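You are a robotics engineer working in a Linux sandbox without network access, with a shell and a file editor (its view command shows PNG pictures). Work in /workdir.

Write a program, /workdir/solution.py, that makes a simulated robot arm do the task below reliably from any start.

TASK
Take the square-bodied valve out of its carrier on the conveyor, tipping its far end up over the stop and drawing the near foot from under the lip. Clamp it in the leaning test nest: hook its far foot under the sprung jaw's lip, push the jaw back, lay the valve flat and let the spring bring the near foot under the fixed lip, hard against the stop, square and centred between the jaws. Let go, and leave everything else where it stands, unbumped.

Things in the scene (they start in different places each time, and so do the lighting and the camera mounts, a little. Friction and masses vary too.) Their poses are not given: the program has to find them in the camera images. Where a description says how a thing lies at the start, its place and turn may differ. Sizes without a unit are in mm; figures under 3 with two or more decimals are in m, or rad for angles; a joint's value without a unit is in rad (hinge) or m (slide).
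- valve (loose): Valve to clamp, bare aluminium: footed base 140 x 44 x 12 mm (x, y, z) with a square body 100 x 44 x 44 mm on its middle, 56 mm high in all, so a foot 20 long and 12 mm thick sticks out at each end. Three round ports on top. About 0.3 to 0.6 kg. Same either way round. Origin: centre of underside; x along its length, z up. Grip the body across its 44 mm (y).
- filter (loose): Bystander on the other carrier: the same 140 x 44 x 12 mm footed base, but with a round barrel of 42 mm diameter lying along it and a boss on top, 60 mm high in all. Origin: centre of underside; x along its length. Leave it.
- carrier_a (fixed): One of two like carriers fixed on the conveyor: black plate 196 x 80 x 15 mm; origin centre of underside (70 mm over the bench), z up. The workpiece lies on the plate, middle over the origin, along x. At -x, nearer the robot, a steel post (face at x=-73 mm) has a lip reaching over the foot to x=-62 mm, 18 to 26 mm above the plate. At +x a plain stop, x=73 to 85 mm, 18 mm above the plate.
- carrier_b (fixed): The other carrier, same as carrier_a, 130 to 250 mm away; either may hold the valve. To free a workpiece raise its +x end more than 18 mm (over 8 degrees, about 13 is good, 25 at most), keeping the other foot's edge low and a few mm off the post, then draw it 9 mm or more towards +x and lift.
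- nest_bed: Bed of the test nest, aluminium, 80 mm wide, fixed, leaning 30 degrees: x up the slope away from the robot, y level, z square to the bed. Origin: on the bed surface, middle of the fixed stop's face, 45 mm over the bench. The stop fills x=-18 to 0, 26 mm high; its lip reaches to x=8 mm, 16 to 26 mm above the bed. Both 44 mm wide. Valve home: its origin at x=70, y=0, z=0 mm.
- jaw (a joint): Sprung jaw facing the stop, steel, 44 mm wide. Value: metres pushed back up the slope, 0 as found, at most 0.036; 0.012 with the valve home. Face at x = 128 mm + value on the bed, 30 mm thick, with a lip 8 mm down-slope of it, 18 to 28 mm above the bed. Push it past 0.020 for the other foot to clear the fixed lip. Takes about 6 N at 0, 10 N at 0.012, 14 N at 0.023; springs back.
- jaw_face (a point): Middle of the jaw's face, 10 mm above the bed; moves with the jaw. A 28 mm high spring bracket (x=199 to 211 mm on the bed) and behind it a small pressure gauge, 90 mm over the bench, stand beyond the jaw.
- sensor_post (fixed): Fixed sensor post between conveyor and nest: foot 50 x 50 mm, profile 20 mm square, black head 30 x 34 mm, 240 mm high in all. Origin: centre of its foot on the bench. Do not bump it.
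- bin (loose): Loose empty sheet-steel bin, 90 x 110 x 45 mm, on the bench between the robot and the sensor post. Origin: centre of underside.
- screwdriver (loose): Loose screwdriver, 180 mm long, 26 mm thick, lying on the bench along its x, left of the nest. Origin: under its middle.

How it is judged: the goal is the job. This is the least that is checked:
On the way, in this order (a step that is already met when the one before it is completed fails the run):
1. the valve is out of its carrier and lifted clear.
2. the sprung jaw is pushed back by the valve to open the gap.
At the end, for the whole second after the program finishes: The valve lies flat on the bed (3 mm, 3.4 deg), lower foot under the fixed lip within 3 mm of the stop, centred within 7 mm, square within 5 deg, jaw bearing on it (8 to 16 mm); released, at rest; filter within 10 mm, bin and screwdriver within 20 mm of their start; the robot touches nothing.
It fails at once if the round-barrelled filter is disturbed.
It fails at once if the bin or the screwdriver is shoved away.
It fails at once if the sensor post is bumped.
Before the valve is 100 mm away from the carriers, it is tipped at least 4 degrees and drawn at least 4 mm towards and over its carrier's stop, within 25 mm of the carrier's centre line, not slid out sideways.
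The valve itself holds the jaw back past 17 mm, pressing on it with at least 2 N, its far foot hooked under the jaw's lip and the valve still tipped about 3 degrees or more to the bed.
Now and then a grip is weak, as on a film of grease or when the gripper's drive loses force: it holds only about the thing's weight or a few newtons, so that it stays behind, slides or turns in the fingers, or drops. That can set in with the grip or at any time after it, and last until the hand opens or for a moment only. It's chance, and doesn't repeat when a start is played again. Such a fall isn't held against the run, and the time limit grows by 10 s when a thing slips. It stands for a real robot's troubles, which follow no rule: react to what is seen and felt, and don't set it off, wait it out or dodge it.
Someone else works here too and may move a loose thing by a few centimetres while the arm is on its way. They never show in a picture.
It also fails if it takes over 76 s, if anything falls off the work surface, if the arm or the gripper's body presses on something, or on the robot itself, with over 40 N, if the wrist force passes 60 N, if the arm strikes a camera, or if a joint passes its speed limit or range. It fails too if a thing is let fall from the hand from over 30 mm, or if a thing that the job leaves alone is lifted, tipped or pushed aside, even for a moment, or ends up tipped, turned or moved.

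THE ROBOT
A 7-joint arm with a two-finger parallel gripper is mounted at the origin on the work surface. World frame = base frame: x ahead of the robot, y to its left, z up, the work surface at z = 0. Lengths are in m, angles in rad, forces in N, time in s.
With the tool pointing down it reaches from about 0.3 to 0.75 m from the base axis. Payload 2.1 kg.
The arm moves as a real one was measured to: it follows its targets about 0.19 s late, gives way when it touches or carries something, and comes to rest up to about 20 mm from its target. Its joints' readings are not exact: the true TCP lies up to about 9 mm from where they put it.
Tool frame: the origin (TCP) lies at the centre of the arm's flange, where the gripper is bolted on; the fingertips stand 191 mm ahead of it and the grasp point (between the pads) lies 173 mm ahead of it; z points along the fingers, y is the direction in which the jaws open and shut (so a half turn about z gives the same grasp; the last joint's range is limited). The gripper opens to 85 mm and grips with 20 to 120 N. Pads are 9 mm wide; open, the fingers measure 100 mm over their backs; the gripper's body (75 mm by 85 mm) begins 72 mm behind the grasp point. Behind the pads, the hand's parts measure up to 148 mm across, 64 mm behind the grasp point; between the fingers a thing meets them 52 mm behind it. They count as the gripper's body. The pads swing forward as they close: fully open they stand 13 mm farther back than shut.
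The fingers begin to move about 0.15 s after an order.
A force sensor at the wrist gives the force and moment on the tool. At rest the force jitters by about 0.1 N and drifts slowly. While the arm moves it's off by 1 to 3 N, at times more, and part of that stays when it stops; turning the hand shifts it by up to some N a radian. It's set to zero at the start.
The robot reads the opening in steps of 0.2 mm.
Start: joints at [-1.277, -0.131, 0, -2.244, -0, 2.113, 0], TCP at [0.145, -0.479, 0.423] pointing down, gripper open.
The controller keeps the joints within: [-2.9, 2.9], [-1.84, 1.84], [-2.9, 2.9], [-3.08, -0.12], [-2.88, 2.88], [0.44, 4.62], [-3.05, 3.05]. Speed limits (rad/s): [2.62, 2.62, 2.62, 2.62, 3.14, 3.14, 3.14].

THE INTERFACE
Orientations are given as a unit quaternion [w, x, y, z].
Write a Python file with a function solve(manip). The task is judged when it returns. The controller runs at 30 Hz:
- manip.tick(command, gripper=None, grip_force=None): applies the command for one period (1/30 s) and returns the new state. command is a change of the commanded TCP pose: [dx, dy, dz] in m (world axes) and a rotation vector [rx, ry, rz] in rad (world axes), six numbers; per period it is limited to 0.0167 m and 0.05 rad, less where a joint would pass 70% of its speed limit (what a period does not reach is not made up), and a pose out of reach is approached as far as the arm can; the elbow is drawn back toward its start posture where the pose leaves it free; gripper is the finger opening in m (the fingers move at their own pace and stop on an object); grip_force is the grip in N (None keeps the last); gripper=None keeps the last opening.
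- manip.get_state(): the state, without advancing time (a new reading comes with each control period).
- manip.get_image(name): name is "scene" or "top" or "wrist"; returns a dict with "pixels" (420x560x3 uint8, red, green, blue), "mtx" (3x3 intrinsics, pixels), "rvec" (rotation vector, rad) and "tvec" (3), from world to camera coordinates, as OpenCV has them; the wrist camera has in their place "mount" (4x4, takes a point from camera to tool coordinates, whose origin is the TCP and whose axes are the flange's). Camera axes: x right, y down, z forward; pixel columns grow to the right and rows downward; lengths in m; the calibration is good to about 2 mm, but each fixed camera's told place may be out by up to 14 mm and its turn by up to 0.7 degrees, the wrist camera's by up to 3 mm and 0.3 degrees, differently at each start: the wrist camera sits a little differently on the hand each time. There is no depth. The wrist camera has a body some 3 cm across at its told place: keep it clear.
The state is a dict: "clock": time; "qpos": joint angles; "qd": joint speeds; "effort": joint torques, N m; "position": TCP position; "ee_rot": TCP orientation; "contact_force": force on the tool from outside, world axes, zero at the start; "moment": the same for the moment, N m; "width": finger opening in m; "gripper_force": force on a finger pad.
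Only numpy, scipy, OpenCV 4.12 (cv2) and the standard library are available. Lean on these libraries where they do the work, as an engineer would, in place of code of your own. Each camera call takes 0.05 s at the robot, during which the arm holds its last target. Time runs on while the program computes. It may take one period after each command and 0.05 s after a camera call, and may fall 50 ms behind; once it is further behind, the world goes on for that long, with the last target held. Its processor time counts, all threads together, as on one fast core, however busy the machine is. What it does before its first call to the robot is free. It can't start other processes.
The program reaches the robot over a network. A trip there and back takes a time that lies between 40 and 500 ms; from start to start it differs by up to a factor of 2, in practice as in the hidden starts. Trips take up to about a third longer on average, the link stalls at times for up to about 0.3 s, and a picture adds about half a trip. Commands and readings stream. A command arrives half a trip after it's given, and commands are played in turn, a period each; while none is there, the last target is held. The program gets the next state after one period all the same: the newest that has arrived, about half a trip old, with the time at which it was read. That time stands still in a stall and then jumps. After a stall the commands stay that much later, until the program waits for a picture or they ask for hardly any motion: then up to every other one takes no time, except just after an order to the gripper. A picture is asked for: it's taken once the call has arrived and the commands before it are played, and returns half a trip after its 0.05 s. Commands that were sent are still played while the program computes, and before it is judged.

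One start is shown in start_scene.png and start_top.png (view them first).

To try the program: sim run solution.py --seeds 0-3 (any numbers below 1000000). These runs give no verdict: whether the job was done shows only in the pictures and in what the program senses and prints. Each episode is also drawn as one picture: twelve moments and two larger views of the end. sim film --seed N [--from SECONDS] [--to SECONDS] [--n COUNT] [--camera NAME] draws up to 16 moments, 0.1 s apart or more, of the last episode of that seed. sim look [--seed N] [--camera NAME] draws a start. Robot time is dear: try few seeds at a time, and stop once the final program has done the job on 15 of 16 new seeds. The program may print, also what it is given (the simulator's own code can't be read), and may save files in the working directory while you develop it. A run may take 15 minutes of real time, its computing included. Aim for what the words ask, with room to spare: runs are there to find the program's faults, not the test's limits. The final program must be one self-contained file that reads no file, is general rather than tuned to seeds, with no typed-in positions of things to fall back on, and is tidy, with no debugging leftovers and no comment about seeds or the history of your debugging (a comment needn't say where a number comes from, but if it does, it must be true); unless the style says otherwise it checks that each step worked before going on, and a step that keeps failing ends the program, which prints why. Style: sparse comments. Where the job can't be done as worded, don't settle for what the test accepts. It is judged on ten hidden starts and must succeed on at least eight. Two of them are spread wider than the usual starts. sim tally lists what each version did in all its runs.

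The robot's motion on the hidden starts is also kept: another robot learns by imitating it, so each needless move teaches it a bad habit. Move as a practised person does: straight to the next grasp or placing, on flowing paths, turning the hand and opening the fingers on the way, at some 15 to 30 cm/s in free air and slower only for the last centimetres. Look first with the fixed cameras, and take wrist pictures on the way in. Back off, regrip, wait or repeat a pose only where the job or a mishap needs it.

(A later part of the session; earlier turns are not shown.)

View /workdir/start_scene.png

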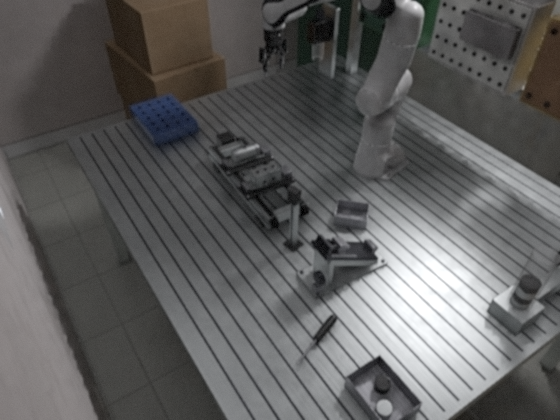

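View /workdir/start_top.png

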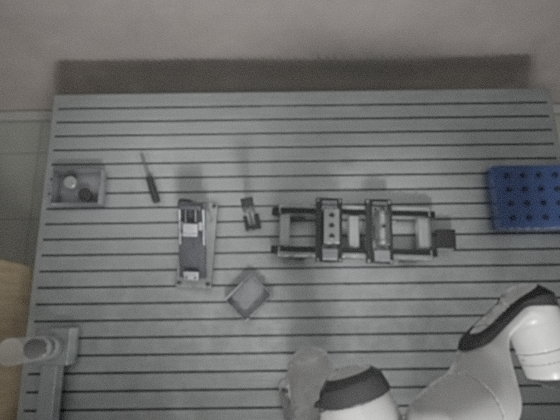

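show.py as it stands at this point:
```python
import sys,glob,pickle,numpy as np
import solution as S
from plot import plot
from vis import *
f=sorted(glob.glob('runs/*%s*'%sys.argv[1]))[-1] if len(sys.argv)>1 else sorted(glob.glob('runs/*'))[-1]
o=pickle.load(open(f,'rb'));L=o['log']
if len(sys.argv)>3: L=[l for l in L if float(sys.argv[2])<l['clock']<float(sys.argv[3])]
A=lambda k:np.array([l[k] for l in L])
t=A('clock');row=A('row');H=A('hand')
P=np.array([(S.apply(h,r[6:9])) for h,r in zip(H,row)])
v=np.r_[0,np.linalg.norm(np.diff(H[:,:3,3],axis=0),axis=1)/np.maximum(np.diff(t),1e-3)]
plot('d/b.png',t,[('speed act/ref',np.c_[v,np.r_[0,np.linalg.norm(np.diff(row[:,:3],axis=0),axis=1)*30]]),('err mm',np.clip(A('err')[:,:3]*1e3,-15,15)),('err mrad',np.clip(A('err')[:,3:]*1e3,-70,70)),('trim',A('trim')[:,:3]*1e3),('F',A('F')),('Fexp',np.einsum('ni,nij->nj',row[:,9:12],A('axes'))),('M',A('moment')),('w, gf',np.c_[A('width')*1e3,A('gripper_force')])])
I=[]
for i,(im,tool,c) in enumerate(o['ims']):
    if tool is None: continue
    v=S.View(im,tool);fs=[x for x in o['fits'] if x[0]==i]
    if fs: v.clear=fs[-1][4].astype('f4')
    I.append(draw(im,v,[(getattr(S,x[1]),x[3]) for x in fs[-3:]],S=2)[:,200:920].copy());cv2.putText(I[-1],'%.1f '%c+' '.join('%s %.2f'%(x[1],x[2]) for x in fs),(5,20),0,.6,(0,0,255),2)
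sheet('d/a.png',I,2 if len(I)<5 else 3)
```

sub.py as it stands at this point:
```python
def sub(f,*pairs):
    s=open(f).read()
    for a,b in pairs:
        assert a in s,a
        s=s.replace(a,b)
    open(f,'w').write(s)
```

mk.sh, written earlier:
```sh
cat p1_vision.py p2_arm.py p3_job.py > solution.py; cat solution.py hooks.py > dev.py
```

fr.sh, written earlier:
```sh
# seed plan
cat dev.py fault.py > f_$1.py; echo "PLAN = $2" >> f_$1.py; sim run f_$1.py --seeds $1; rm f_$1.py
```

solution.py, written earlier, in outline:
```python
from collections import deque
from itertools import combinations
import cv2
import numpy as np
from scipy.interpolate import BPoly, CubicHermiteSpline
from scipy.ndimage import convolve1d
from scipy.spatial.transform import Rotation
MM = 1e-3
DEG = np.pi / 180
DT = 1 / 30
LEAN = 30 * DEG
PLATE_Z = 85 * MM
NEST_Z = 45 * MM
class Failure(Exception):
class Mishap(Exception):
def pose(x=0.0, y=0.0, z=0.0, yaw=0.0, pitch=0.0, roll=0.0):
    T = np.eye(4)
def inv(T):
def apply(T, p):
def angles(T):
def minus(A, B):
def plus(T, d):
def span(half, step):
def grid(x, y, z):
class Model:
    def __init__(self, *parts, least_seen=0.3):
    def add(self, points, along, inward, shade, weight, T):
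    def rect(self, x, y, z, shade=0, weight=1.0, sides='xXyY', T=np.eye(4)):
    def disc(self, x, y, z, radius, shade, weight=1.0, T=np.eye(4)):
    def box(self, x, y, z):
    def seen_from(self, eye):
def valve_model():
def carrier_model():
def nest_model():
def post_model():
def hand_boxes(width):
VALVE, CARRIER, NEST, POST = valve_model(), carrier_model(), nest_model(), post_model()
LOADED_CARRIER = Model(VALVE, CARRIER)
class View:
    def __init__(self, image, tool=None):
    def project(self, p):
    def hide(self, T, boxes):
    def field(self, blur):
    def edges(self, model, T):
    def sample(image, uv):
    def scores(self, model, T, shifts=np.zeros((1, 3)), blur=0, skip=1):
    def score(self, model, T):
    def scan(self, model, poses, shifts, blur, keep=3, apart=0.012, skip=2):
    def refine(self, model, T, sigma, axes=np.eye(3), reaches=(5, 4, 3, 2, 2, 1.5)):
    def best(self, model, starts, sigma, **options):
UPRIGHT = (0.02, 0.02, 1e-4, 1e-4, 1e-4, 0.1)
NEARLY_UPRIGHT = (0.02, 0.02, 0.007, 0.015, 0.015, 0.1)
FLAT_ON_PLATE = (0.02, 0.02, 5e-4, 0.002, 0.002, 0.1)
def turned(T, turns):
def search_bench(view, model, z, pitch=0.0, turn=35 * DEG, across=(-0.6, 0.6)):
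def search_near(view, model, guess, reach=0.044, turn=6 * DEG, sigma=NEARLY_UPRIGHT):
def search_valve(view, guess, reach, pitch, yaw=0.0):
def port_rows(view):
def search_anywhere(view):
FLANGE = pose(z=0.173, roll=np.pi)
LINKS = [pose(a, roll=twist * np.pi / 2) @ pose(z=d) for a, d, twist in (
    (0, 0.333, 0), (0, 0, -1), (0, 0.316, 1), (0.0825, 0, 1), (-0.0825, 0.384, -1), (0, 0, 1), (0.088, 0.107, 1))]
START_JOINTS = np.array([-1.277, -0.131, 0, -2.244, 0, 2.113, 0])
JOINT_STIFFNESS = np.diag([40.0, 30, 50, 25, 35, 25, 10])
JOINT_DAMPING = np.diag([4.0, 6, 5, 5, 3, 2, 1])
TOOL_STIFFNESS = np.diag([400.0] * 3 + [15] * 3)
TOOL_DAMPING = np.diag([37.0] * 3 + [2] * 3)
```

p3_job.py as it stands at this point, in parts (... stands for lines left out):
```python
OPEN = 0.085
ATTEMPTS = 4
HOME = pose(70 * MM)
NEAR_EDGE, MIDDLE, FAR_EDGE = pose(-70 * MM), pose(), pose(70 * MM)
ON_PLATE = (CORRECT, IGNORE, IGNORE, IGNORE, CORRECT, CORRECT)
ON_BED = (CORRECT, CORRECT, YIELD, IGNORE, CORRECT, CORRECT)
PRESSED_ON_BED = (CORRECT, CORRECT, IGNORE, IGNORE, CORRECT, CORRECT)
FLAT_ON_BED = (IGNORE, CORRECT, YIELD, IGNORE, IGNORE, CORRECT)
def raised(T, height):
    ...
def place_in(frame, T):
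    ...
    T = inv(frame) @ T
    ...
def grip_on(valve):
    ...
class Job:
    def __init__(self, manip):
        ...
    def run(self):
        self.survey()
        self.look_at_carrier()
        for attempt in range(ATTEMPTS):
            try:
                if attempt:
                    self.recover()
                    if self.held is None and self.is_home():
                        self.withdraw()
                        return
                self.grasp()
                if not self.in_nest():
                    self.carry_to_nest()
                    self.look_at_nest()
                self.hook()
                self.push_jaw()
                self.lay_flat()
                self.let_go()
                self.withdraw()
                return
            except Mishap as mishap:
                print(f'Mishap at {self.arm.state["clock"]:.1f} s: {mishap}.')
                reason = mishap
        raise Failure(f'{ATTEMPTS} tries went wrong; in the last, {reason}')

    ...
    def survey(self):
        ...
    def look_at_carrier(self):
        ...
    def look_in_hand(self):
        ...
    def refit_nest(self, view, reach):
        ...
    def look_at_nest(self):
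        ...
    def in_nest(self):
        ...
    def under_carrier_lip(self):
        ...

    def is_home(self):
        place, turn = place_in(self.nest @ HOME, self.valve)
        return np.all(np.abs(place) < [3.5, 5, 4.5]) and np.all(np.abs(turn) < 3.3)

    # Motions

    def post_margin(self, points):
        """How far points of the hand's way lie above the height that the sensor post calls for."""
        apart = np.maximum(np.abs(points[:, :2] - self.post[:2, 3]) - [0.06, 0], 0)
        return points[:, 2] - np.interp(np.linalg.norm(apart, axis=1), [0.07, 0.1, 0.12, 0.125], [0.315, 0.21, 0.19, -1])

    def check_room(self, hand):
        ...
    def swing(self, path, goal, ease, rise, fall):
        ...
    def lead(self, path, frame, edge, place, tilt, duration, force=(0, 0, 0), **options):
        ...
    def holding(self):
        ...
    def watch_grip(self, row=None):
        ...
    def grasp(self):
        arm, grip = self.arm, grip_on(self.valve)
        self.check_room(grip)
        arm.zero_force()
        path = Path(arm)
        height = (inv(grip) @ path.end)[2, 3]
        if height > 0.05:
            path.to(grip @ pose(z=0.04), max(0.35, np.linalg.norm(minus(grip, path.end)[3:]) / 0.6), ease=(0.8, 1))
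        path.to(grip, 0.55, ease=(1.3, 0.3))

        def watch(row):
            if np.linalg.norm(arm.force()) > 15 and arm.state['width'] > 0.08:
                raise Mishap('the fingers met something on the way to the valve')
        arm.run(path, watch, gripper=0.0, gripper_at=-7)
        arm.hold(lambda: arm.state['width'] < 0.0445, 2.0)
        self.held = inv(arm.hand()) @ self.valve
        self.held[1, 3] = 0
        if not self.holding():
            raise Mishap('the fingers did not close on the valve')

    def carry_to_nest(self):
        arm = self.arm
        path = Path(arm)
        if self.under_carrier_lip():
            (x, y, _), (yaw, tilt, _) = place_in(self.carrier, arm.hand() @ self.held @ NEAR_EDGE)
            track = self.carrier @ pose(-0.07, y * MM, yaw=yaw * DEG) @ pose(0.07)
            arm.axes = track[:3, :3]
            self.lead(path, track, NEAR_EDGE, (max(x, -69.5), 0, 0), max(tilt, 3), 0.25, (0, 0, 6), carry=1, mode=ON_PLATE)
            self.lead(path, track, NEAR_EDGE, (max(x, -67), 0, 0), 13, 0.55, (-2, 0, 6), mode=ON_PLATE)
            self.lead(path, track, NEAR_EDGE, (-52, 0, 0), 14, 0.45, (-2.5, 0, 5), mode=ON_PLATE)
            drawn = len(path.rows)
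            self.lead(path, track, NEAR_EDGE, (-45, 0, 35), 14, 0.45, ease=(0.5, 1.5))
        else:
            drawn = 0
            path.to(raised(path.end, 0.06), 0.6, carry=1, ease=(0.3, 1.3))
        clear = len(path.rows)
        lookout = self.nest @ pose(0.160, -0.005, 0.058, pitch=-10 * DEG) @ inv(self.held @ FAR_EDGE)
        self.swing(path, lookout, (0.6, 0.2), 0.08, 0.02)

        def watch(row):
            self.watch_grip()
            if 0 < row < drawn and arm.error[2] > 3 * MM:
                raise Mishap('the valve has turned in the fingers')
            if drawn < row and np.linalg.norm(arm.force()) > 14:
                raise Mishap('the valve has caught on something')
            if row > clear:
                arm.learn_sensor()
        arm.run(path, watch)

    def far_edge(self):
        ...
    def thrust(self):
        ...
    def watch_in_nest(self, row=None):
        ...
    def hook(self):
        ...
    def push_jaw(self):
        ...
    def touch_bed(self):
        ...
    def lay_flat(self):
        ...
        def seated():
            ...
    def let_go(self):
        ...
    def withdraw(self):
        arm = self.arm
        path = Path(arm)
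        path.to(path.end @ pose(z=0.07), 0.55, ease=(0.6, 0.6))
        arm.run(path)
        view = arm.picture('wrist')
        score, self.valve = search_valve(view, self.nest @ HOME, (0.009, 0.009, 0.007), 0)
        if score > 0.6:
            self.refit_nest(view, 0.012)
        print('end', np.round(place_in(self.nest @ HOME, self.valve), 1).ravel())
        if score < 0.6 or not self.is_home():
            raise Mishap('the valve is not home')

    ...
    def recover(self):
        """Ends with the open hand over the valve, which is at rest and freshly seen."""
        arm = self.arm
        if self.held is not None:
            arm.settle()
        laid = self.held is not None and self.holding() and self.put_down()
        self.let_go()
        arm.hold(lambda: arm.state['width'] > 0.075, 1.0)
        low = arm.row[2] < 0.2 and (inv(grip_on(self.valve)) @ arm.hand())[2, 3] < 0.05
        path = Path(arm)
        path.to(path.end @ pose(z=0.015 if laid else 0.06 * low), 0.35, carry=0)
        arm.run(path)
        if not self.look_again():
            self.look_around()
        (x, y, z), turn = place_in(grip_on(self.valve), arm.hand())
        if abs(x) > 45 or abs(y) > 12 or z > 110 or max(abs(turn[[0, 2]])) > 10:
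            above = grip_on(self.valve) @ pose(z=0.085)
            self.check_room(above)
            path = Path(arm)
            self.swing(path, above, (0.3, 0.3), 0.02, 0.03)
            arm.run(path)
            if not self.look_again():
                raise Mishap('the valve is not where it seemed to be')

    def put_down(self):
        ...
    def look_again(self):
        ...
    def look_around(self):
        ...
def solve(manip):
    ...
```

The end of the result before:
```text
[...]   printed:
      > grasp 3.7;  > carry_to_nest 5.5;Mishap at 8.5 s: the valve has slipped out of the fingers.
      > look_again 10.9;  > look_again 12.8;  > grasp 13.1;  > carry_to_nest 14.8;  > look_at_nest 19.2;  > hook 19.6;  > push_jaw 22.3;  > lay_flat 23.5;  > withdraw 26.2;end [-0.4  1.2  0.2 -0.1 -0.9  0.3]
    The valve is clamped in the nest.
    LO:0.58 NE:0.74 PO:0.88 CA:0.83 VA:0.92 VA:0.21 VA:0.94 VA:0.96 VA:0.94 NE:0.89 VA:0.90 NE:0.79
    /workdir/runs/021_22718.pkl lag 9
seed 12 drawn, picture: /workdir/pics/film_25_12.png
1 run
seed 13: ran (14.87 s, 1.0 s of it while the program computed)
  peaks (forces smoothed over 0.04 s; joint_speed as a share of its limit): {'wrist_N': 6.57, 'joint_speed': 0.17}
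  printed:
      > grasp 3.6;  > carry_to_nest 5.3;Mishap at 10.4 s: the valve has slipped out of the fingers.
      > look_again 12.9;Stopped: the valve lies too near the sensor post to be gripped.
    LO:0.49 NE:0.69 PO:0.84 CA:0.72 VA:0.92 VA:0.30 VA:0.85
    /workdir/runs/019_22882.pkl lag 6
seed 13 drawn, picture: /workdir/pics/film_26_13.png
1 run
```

```bash
cd /workdir; python3 show.py 021_; cp d/a.png d/c.png;  python3 show.py 019_; python3 show.py 022_ >/dev/null; python3 - <<'E'
import pickle,glob
from solution import *
np.set_printoptions(precision=3,suppress=True)
o=pickle.load(open(glob.glob('runs/019*')[0],'rb'))
for f in o['fits']: print(f[1],f[3][:3,3],np.degrees(angles(f[3])))
E
```

View /workdir/pics/film_26_13.png

View /workdir/d/c.png

View /workdir/d/b.png

```text
LOADED_CARRIER [ 0.516 -0.244  0.085] [-4.068  0.     0.   ]
NEST [0.44  0.388 0.045] [10.21 30.    0.  ]
POST [ 0.558  0.124 -0.   ] [14.364  0.     0.   ]
CARRIER [ 0.506 -0.257  0.09 ] [-2.618  0.001 -0.668]
VALVE [ 0.505 -0.258  0.09 ] [-2.465  0.004 -0.67 ]
VALVE [0.477 0.277 0.219] [4.382 2.187 0.838]
VALVE [0.498 0.222 0.006] [-2.635  0.413  0.308]
```

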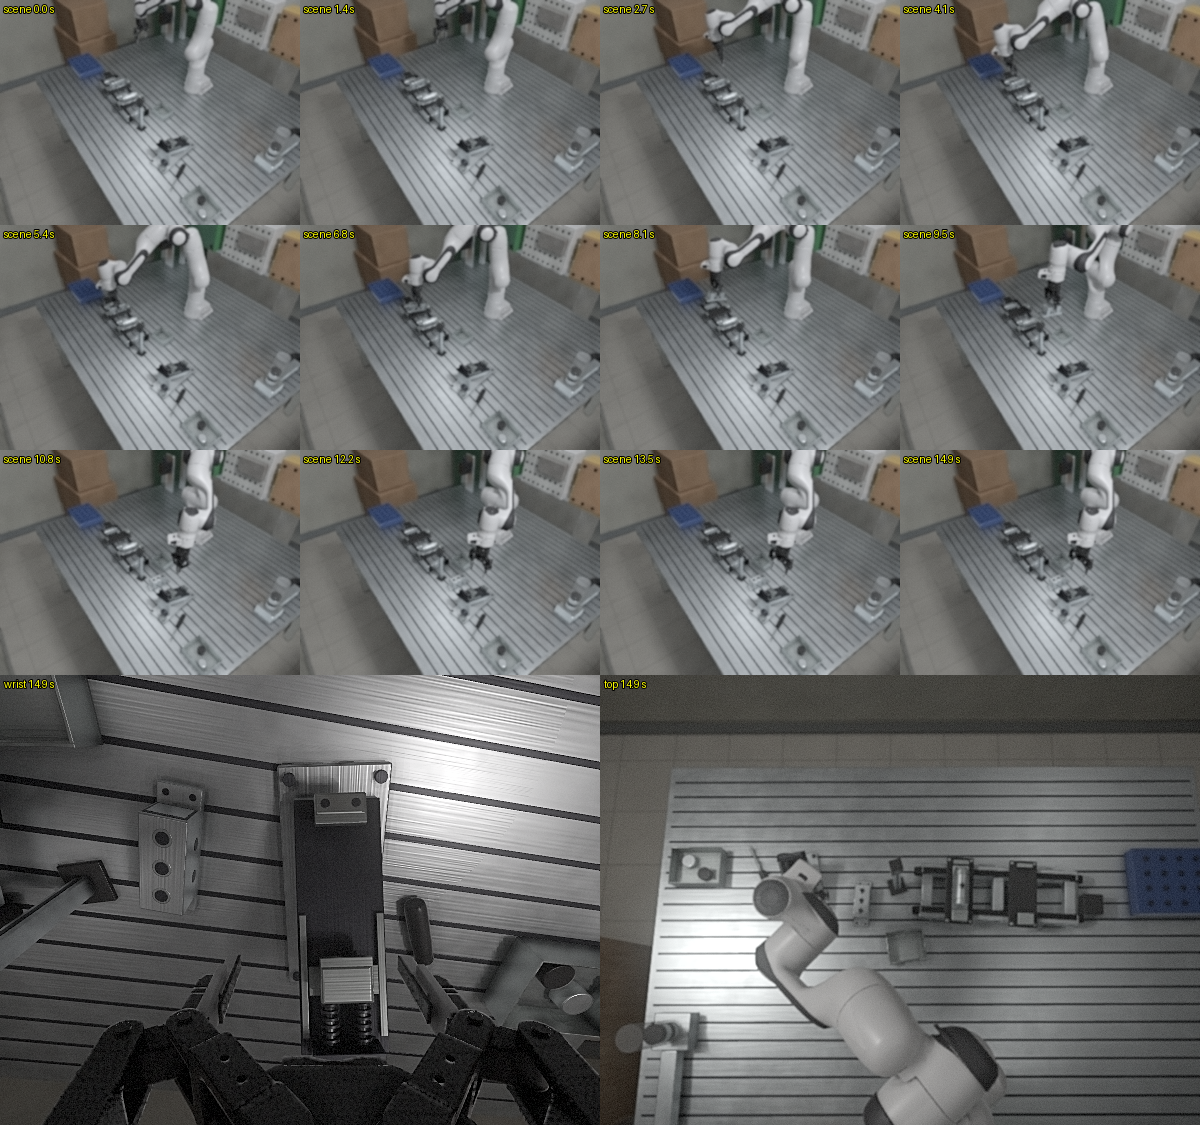

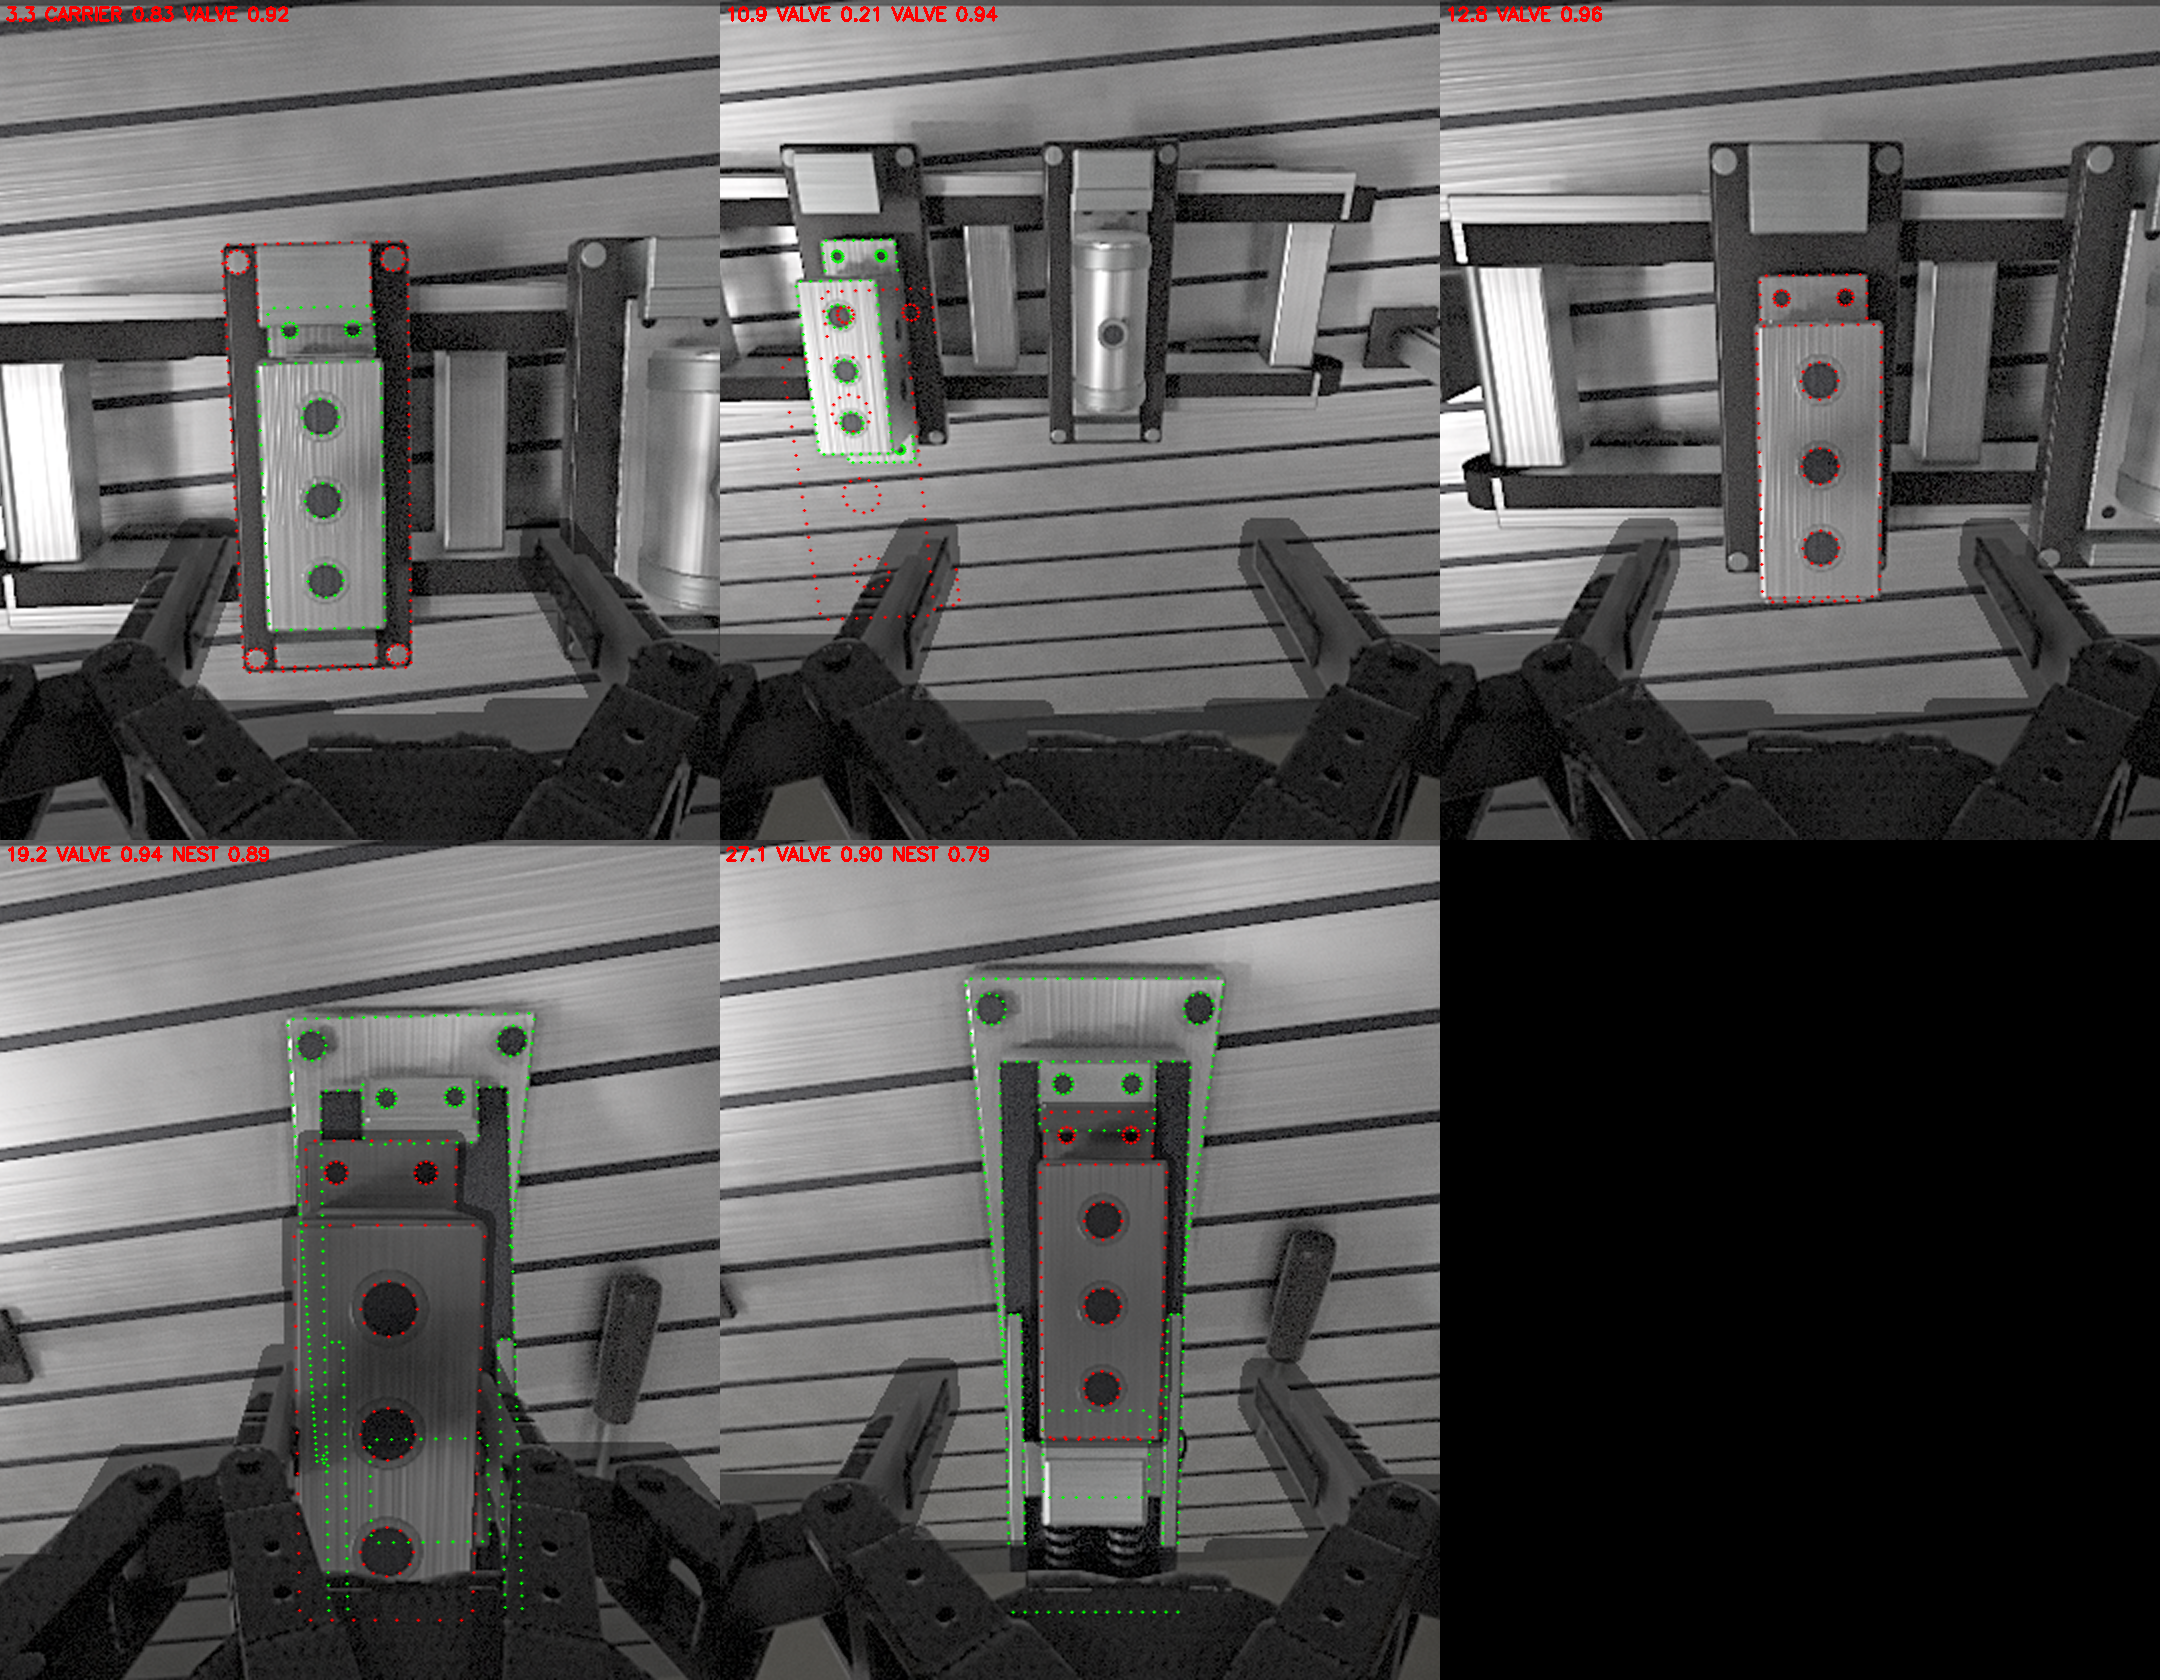

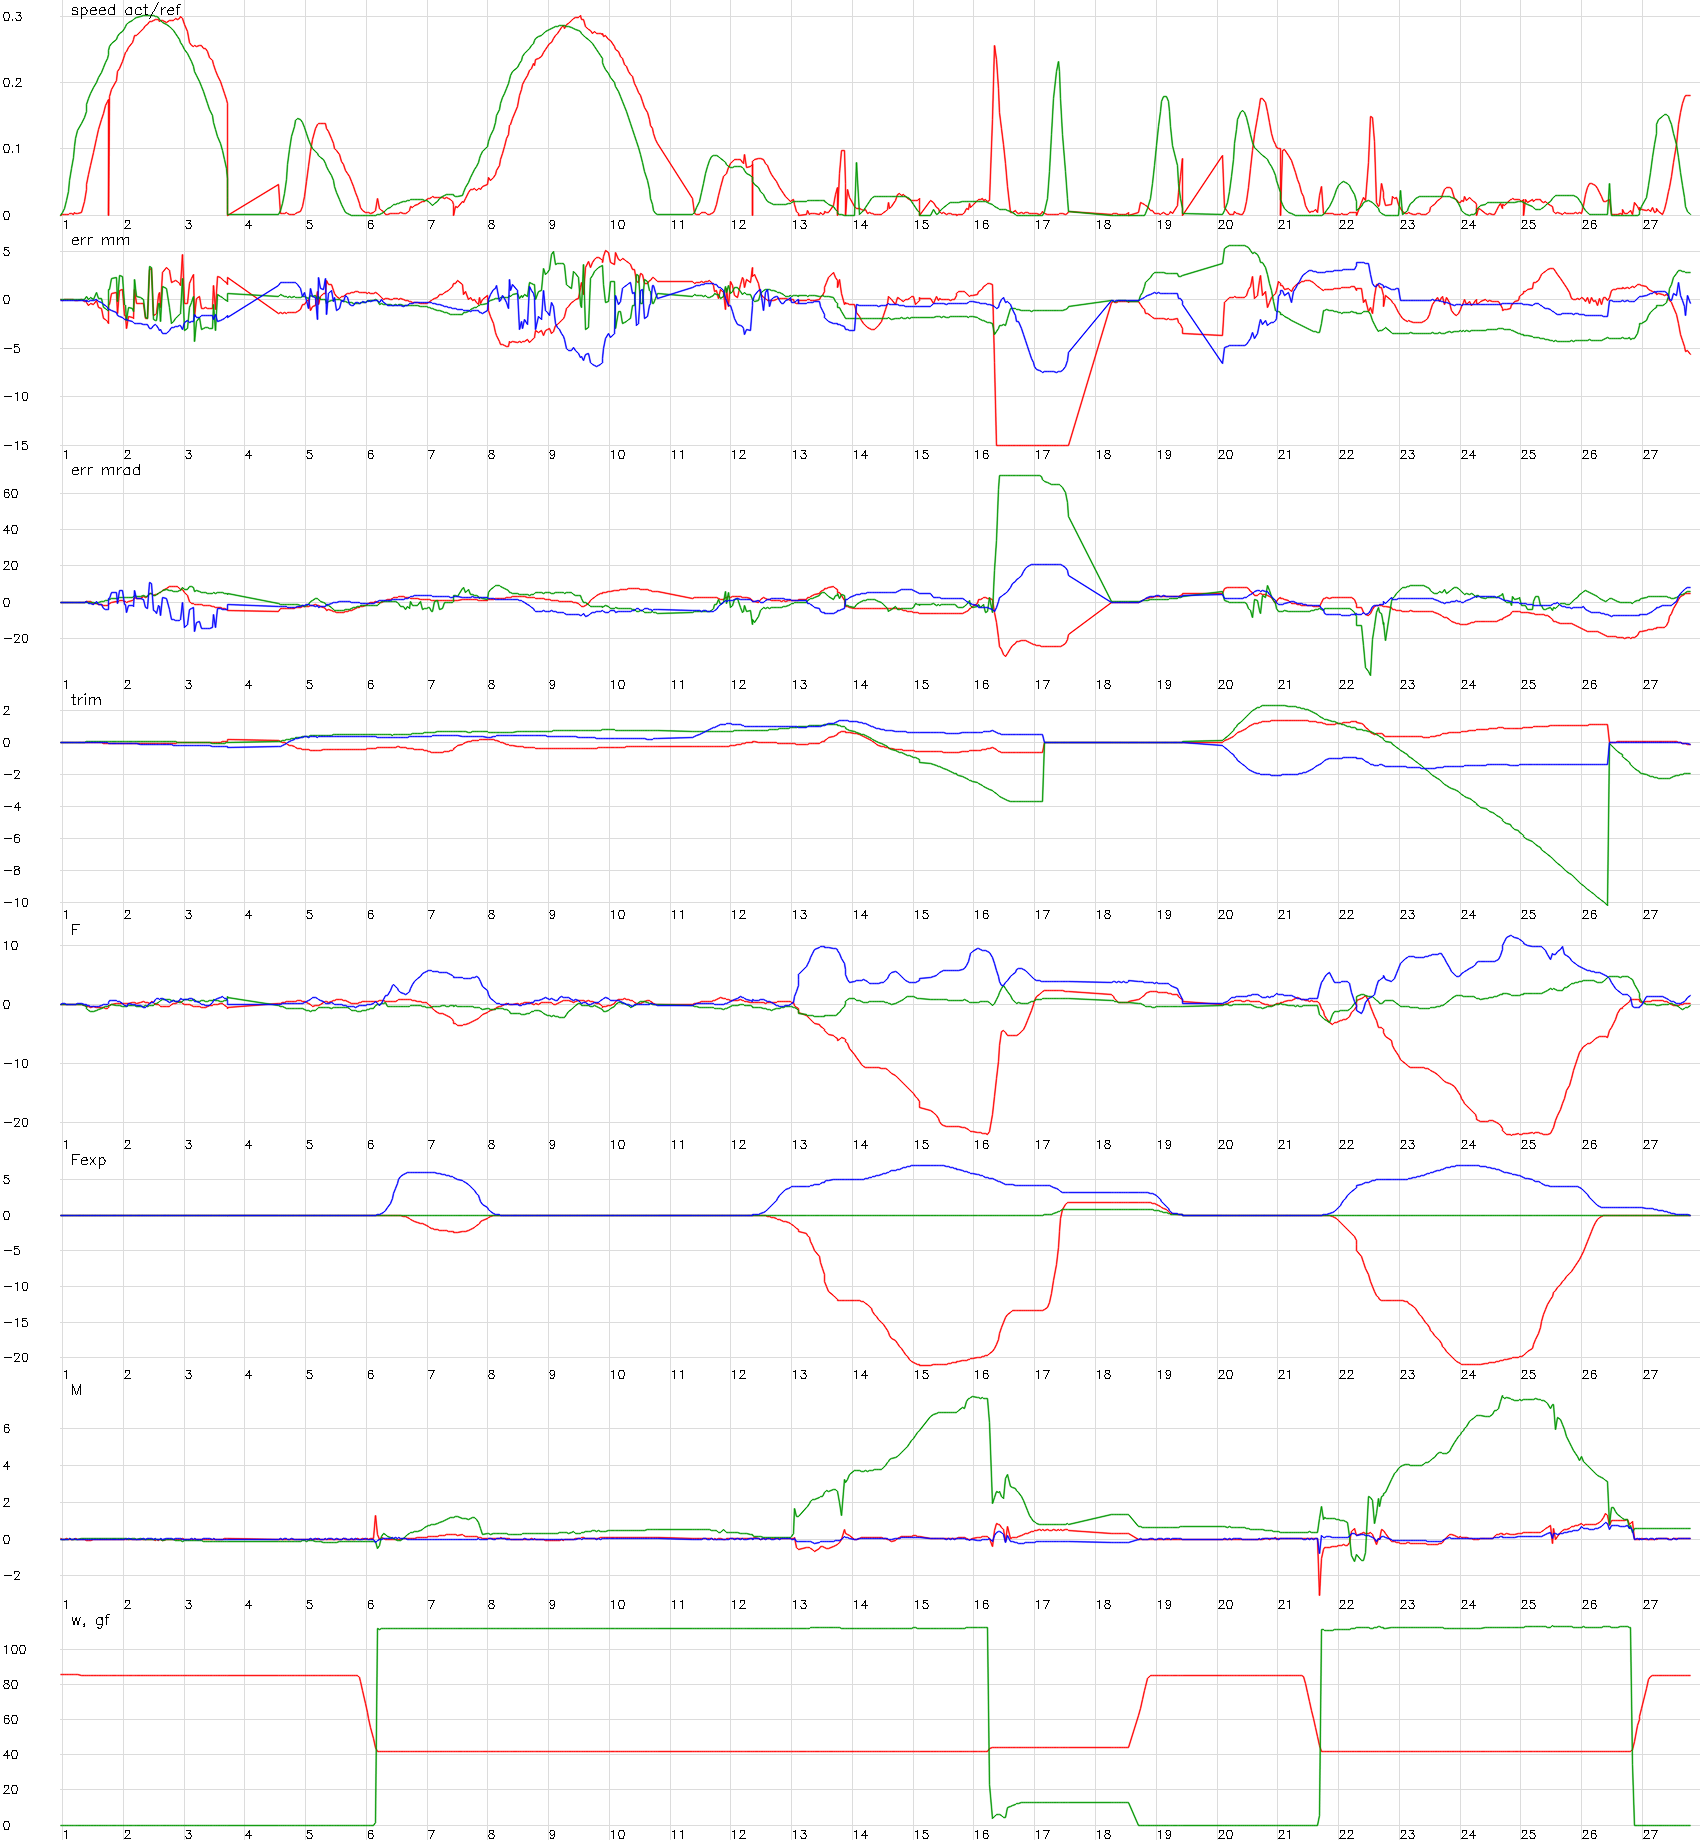

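```bash
cd /workdir; python3 - <<'E'
from sub import sub
s=open('p3_job.py').read()
a=s.index("    def post_margin"); b=s.index("    def lead")
s=s[:a]+'''    def post_gap(self, points):
        """Level distance from the sensor post to the length of a valve held at points."""
        return np.linalg.norm(np.maximum(np.abs(points[..., :2] - self.post[:2, 3]) - [0.06, 0], 0), axis=-1)

    def safe_height(self, points):
        return np.interp(self.post_gap(points), [0.07, 0.1, 0.12, 0.125], [0.315, 0.21, 0.19, 0])

    def clear_of_post(self, T):
        return raised(T, max(0, self.safe_height(T[:3, 3]) + 0.005 - T[2, 3]))

    def check_room(self, hand):
        x, y, _ = apply(inv(pose(*hand[:3, 3], angles(hand)[0])), self.post[:3, 3])
        if np.hypot(x / (0.1 if x > 0 else 0.135), y / 0.105) < 1:
            raise Failure('the valve lies too near the sensor post to be gripped')

    def swing(self, path, goal, ease, rise, fall):
        """Take the hand to goal on the lowest arc that clears the sensor post."""
        a, b = path.end[:3, 3], goal[:3, 3]
        across = (b - a) * [1, 1, 0]
        for extra in np.arange(0, 0.25, 0.01):
            via = [a + 0.15 * across + [0, 0, rise + extra], b - 0.2 * across + [0, 0, fall + 0.7 * extra]]
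            line = bezier([a, *via, b], np.linspace(0, 1, 50))
            low, gap = line[:, 2] < self.safe_height(line), self.post_gap(line)
            unavoidable = min(gap[0] if low[0] else 1, gap[-1] if low[-1] else 1)
            if not np.any(low & (gap < unavoidable - 0.01)):
                break
        length = np.linalg.norm(np.diff(line, axis=0), axis=1).sum()
        turn = np.linalg.norm(minus(goal, path.end)[3:])
        path.to(goal, max(length / 0.22, turn / 0.6, 0.5), ease=ease, via=via)

'''+s[b:]
open('p3_job.py','w').write(s)
sub('p3_job.py',
("""            path.to(raised(path.end, 0.06), 0.6, carry=1, ease=(0.3, 1.3))
""","""            path.to(raised(path.end, 0.01), 0.25, carry=1)
            above = self.clear_of_post(raised(path.end, 0.06))
            path.to(above, 0.2 + (above - path.end)[2, 3] / 0.2, ease=(0.5, 1))
"""),
("            self.swing(path, above, (0.3, 0.3), 0.02, 0.03)","            self.swing(path, self.clear_of_post(above), (0.3, 0.3), 0.02, 0.03)"),
("""            path.to(grip @ pose(z=0.04), max(0.35, np.linalg.norm(minus(grip, path.end)[3:]) / 0.6), ease=(0.8, 1))""",
"""            turn = np.linalg.norm(minus(grip, path.end)[3:])
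            path.to(grip @ pose(z=0.04), max(0.35, turn / 0.6, (height - 0.04) / 0.18), ease=(0.8, 1))"""),
("""            track = self.carrier @ pose(-0.07, y * MM, yaw=yaw * DEG) @ pose(0.07)
""","""            track = self.carrier @ NEAR_EDGE @ pose(y=np.clip(y, -12, 12) * MM, yaw=np.clip(yaw, -4, 4) * DEG) @ FAR_EDGE
"""),
("< [3.5, 5, 4.5]) and np.all(np.abs(turn) < 3.3)","< [2.5, 5, 7]) and np.all(np.abs(turn) < 3)"),
("        print('end', np.round(place_in(self.nest @ HOME, self.valve), 1).ravel())\n",""),
("                    if self.held is None and self.is_home():","                    if self.is_home():"),
)
open('hooks.py','a').write('''
_w = Job.withdraw
def withdraw(self):
    try: _w(self)
    finally: print('end', np.round(place_in(self.nest @ HOME, self.valve), 1).ravel())
Job.withdraw = withdraw
''')
E
sh mk.sh; (sh fr.sh 13 "('carry_to_nest',115,0.0442,9999)" > d/o1 & sleep 3; sh fr.sh 14 "('push_jaw',15,0.0440,4)" > d/o2 & sleep 3; cat dev.py fault.py > f15.py; cat >> f15.py <<'E'
PLAN = ('none',1,0,0)
_l = Job.look_at_nest
def l(self):
    _l(self); self.nest = self.nest @ pose(y=0.008)
Job.look_at_nest = l
E
sim run f15.py --seeds 15 > d/o3; rm f15.py; wait); cat d/o[1-3]
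```

```bash
cd /workdir; for s in $(seq 32 111); do f=$(sim look --seed $s --camera top | awk '{print $2}'); mv $f looks/top_$s.png; done; cat > t4.py <<'E'
import pickle
from solution import *
np.set_printoptions(precision=2,suppress=True,linewidth=200)
o=pickle.load(open('d/ex1.pkl','rb'));R=[]
for s in range(32,112):
    im=dict(o['top']);im['pixels']=cv2.imread(f'looks/top_{s}.png')[:,:,::-1];v=View(im)
    a,V=search_bench(v,LOADED_CARRIER,PLATE_Z);b,N=search_bench(v,NEST,NEST_Z,LEAN);c,P=search_bench(v,POST,0,across=(V[1,3]+.08,N[1,3]-.06),turn=21*DEG)
    v.hide(V,[np.array([[-.1,-.04,0],[.1,.04,.056]])]);a2=search_bench(v,LOADED_CARRIER,PLATE_Z)[0]
    R.append([s,a,a2,b,c,V[0,3],V[1,3],angles(V)[0],N[0,3],N[1,3],angles(N)[0],P[1,3]-V[1,3],N[1,3]+.08*N[1,0]-P[1,3]])
R=np.array(R);print(R.min(0),R.max(0),sep='\n');print(R[(R[:,1]<.47)|(R[:,3]<.47)|(R[:,4]<.6)|(R[:,1]-R[:,2]<.1)])
E
python3 t4.py
```

```text
seed 13: ran (29.98 s, 1.24 s of it while the program computed)
  peaks (forces smoothed over 0.04 s; joint_speed as a share of its limit): {'wrist_N': 25.19, 'joint_speed': 0.29}
  printed:
      > grasp 3.6;  > carry_to_nest 5.2;Mishap at 10.4 s: the valve has slipped out of the fingers.
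      > look_again 12.8;  > look_again 14.4;  > grasp 14.9;  > carry_to_nest 17.0;  > look_at_nest 19.5;  > hook 19.9;  > push_jaw 22.7;  > lay_flat 24.1;  > withdraw 27.0;end [ 0.1 -0.1  1.   0.   0.2  0.1]
    The valve is clamped in the nest.
    LO:0.49 NE:0.69 PO:0.84 CA:0.72 VA:0.92 VA:0.25 VA:0.85 VA:0.85 VA:0.91 NE:0.86 VA:0.87 NE:0.80
    /workdir/runs/023_26439.pkl lag 9
seed 13 drawn, picture: /workdir/pics/film_27_13.png
1 run
seed 14: ran (29.02 s, 1.32 s of it while the program computed)
  peaks (forces smoothed over 0.04 s; joint_speed as a share of its limit): {'wrist_N': 23.51, 'joint_speed': 0.2}
  printed:
      > grasp 4.1;  > carry_to_nest 5.9;  > look_at_nest 10.6;  > hook 10.9;  > push_jaw 13.6;Mishap at 14.8 s: the valve has slid in the fingers.
      > put_down 15.7;  > look_again 18.6;  > grasp 19.1;  > hook 20.5;  > push_jaw 22.0;  > lay_flat 23.2;  > withdraw 26.1;end [-0.2  0.5  0.5 -0.1 -0.3 -0. ]
    The valve is clamped in the nest.
    LO:0.53 NE:0.76 PO:0.90 CA:0.79 VA:0.88 VA:0.88 NE:0.83 VA:0.46 VA:0.89 VA:0.87 NE:0.77 VA:0.86 NE:0.75
    /workdir/runs/024_26493.pkl lag 8
seed 14 drawn, picture: /workdir/pics/film_28_14.png
1 run
seed 15: ran (27.51 s, 1.27 s of it while the program computed)
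  peaks (forces smoothed over 0.04 s; joint_speed as a share of its limit): {'wrist_N': 24.6, 'joint_speed': 0.34}
  printed:
      > grasp 3.9;  > carry_to_nest 5.6;  > look_at_nest 10.4;  > hook 10.9;  > push_jaw 13.7;  > lay_flat 14.8;  > withdraw 17.6;end [-0.2  6.7 -0.6 -0.1 -0.6  0.2]
    Mishap at 18.8 s: the valve is not home.
      > look_again 19.6;  > grasp 20.0;  > hook 21.7;  > push_jaw 21.7;  > lay_flat 22.9;  > withdraw 24.7;end [ 0.1  0.2 -0.2 -0.1 -0.1  0.2]
    The valve is clamped in the nest.
    LO:0.47 NE:0.69 PO:0.80 CA:0.71 VA:0.88 VA:0.88 NE:0.86 VA:0.88 NE:0.70 VA:0.87 NE:0.73 VA:0.89 NE:0.75
    /workdir/runs/025_26552.pkl lag 9
seed 15 drawn, picture: /workdir/pics/film_29_15.png
1 run
```

```text
[32.    0.37  0.23  0.5   0.61  0.42 -0.38 -0.23  0.34  0.22 -0.24  0.19  0.16]
[111.     0.66   0.42   0.75   0.91   0.68  -0.03   0.23   0.58   0.42   0.31   0.46   0.27]
[[ 36.     0.37   0.29   0.7    0.88   0.63  -0.26   0.05   0.49   0.33   0.21   0.43   0.17]
 [ 63.     0.47   0.28   0.65   0.78   0.52  -0.24   0.08   0.42   0.3    0.06   0.38   0.17]
 [ 72.     0.46   0.3    0.61   0.82   0.61  -0.3   -0.2    0.52   0.35  -0.22   0.39   0.24]
 [105.     0.41   0.3    0.75   0.85   0.6   -0.38  -0.18   0.52   0.29  -0.05   0.43   0.24]]
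```

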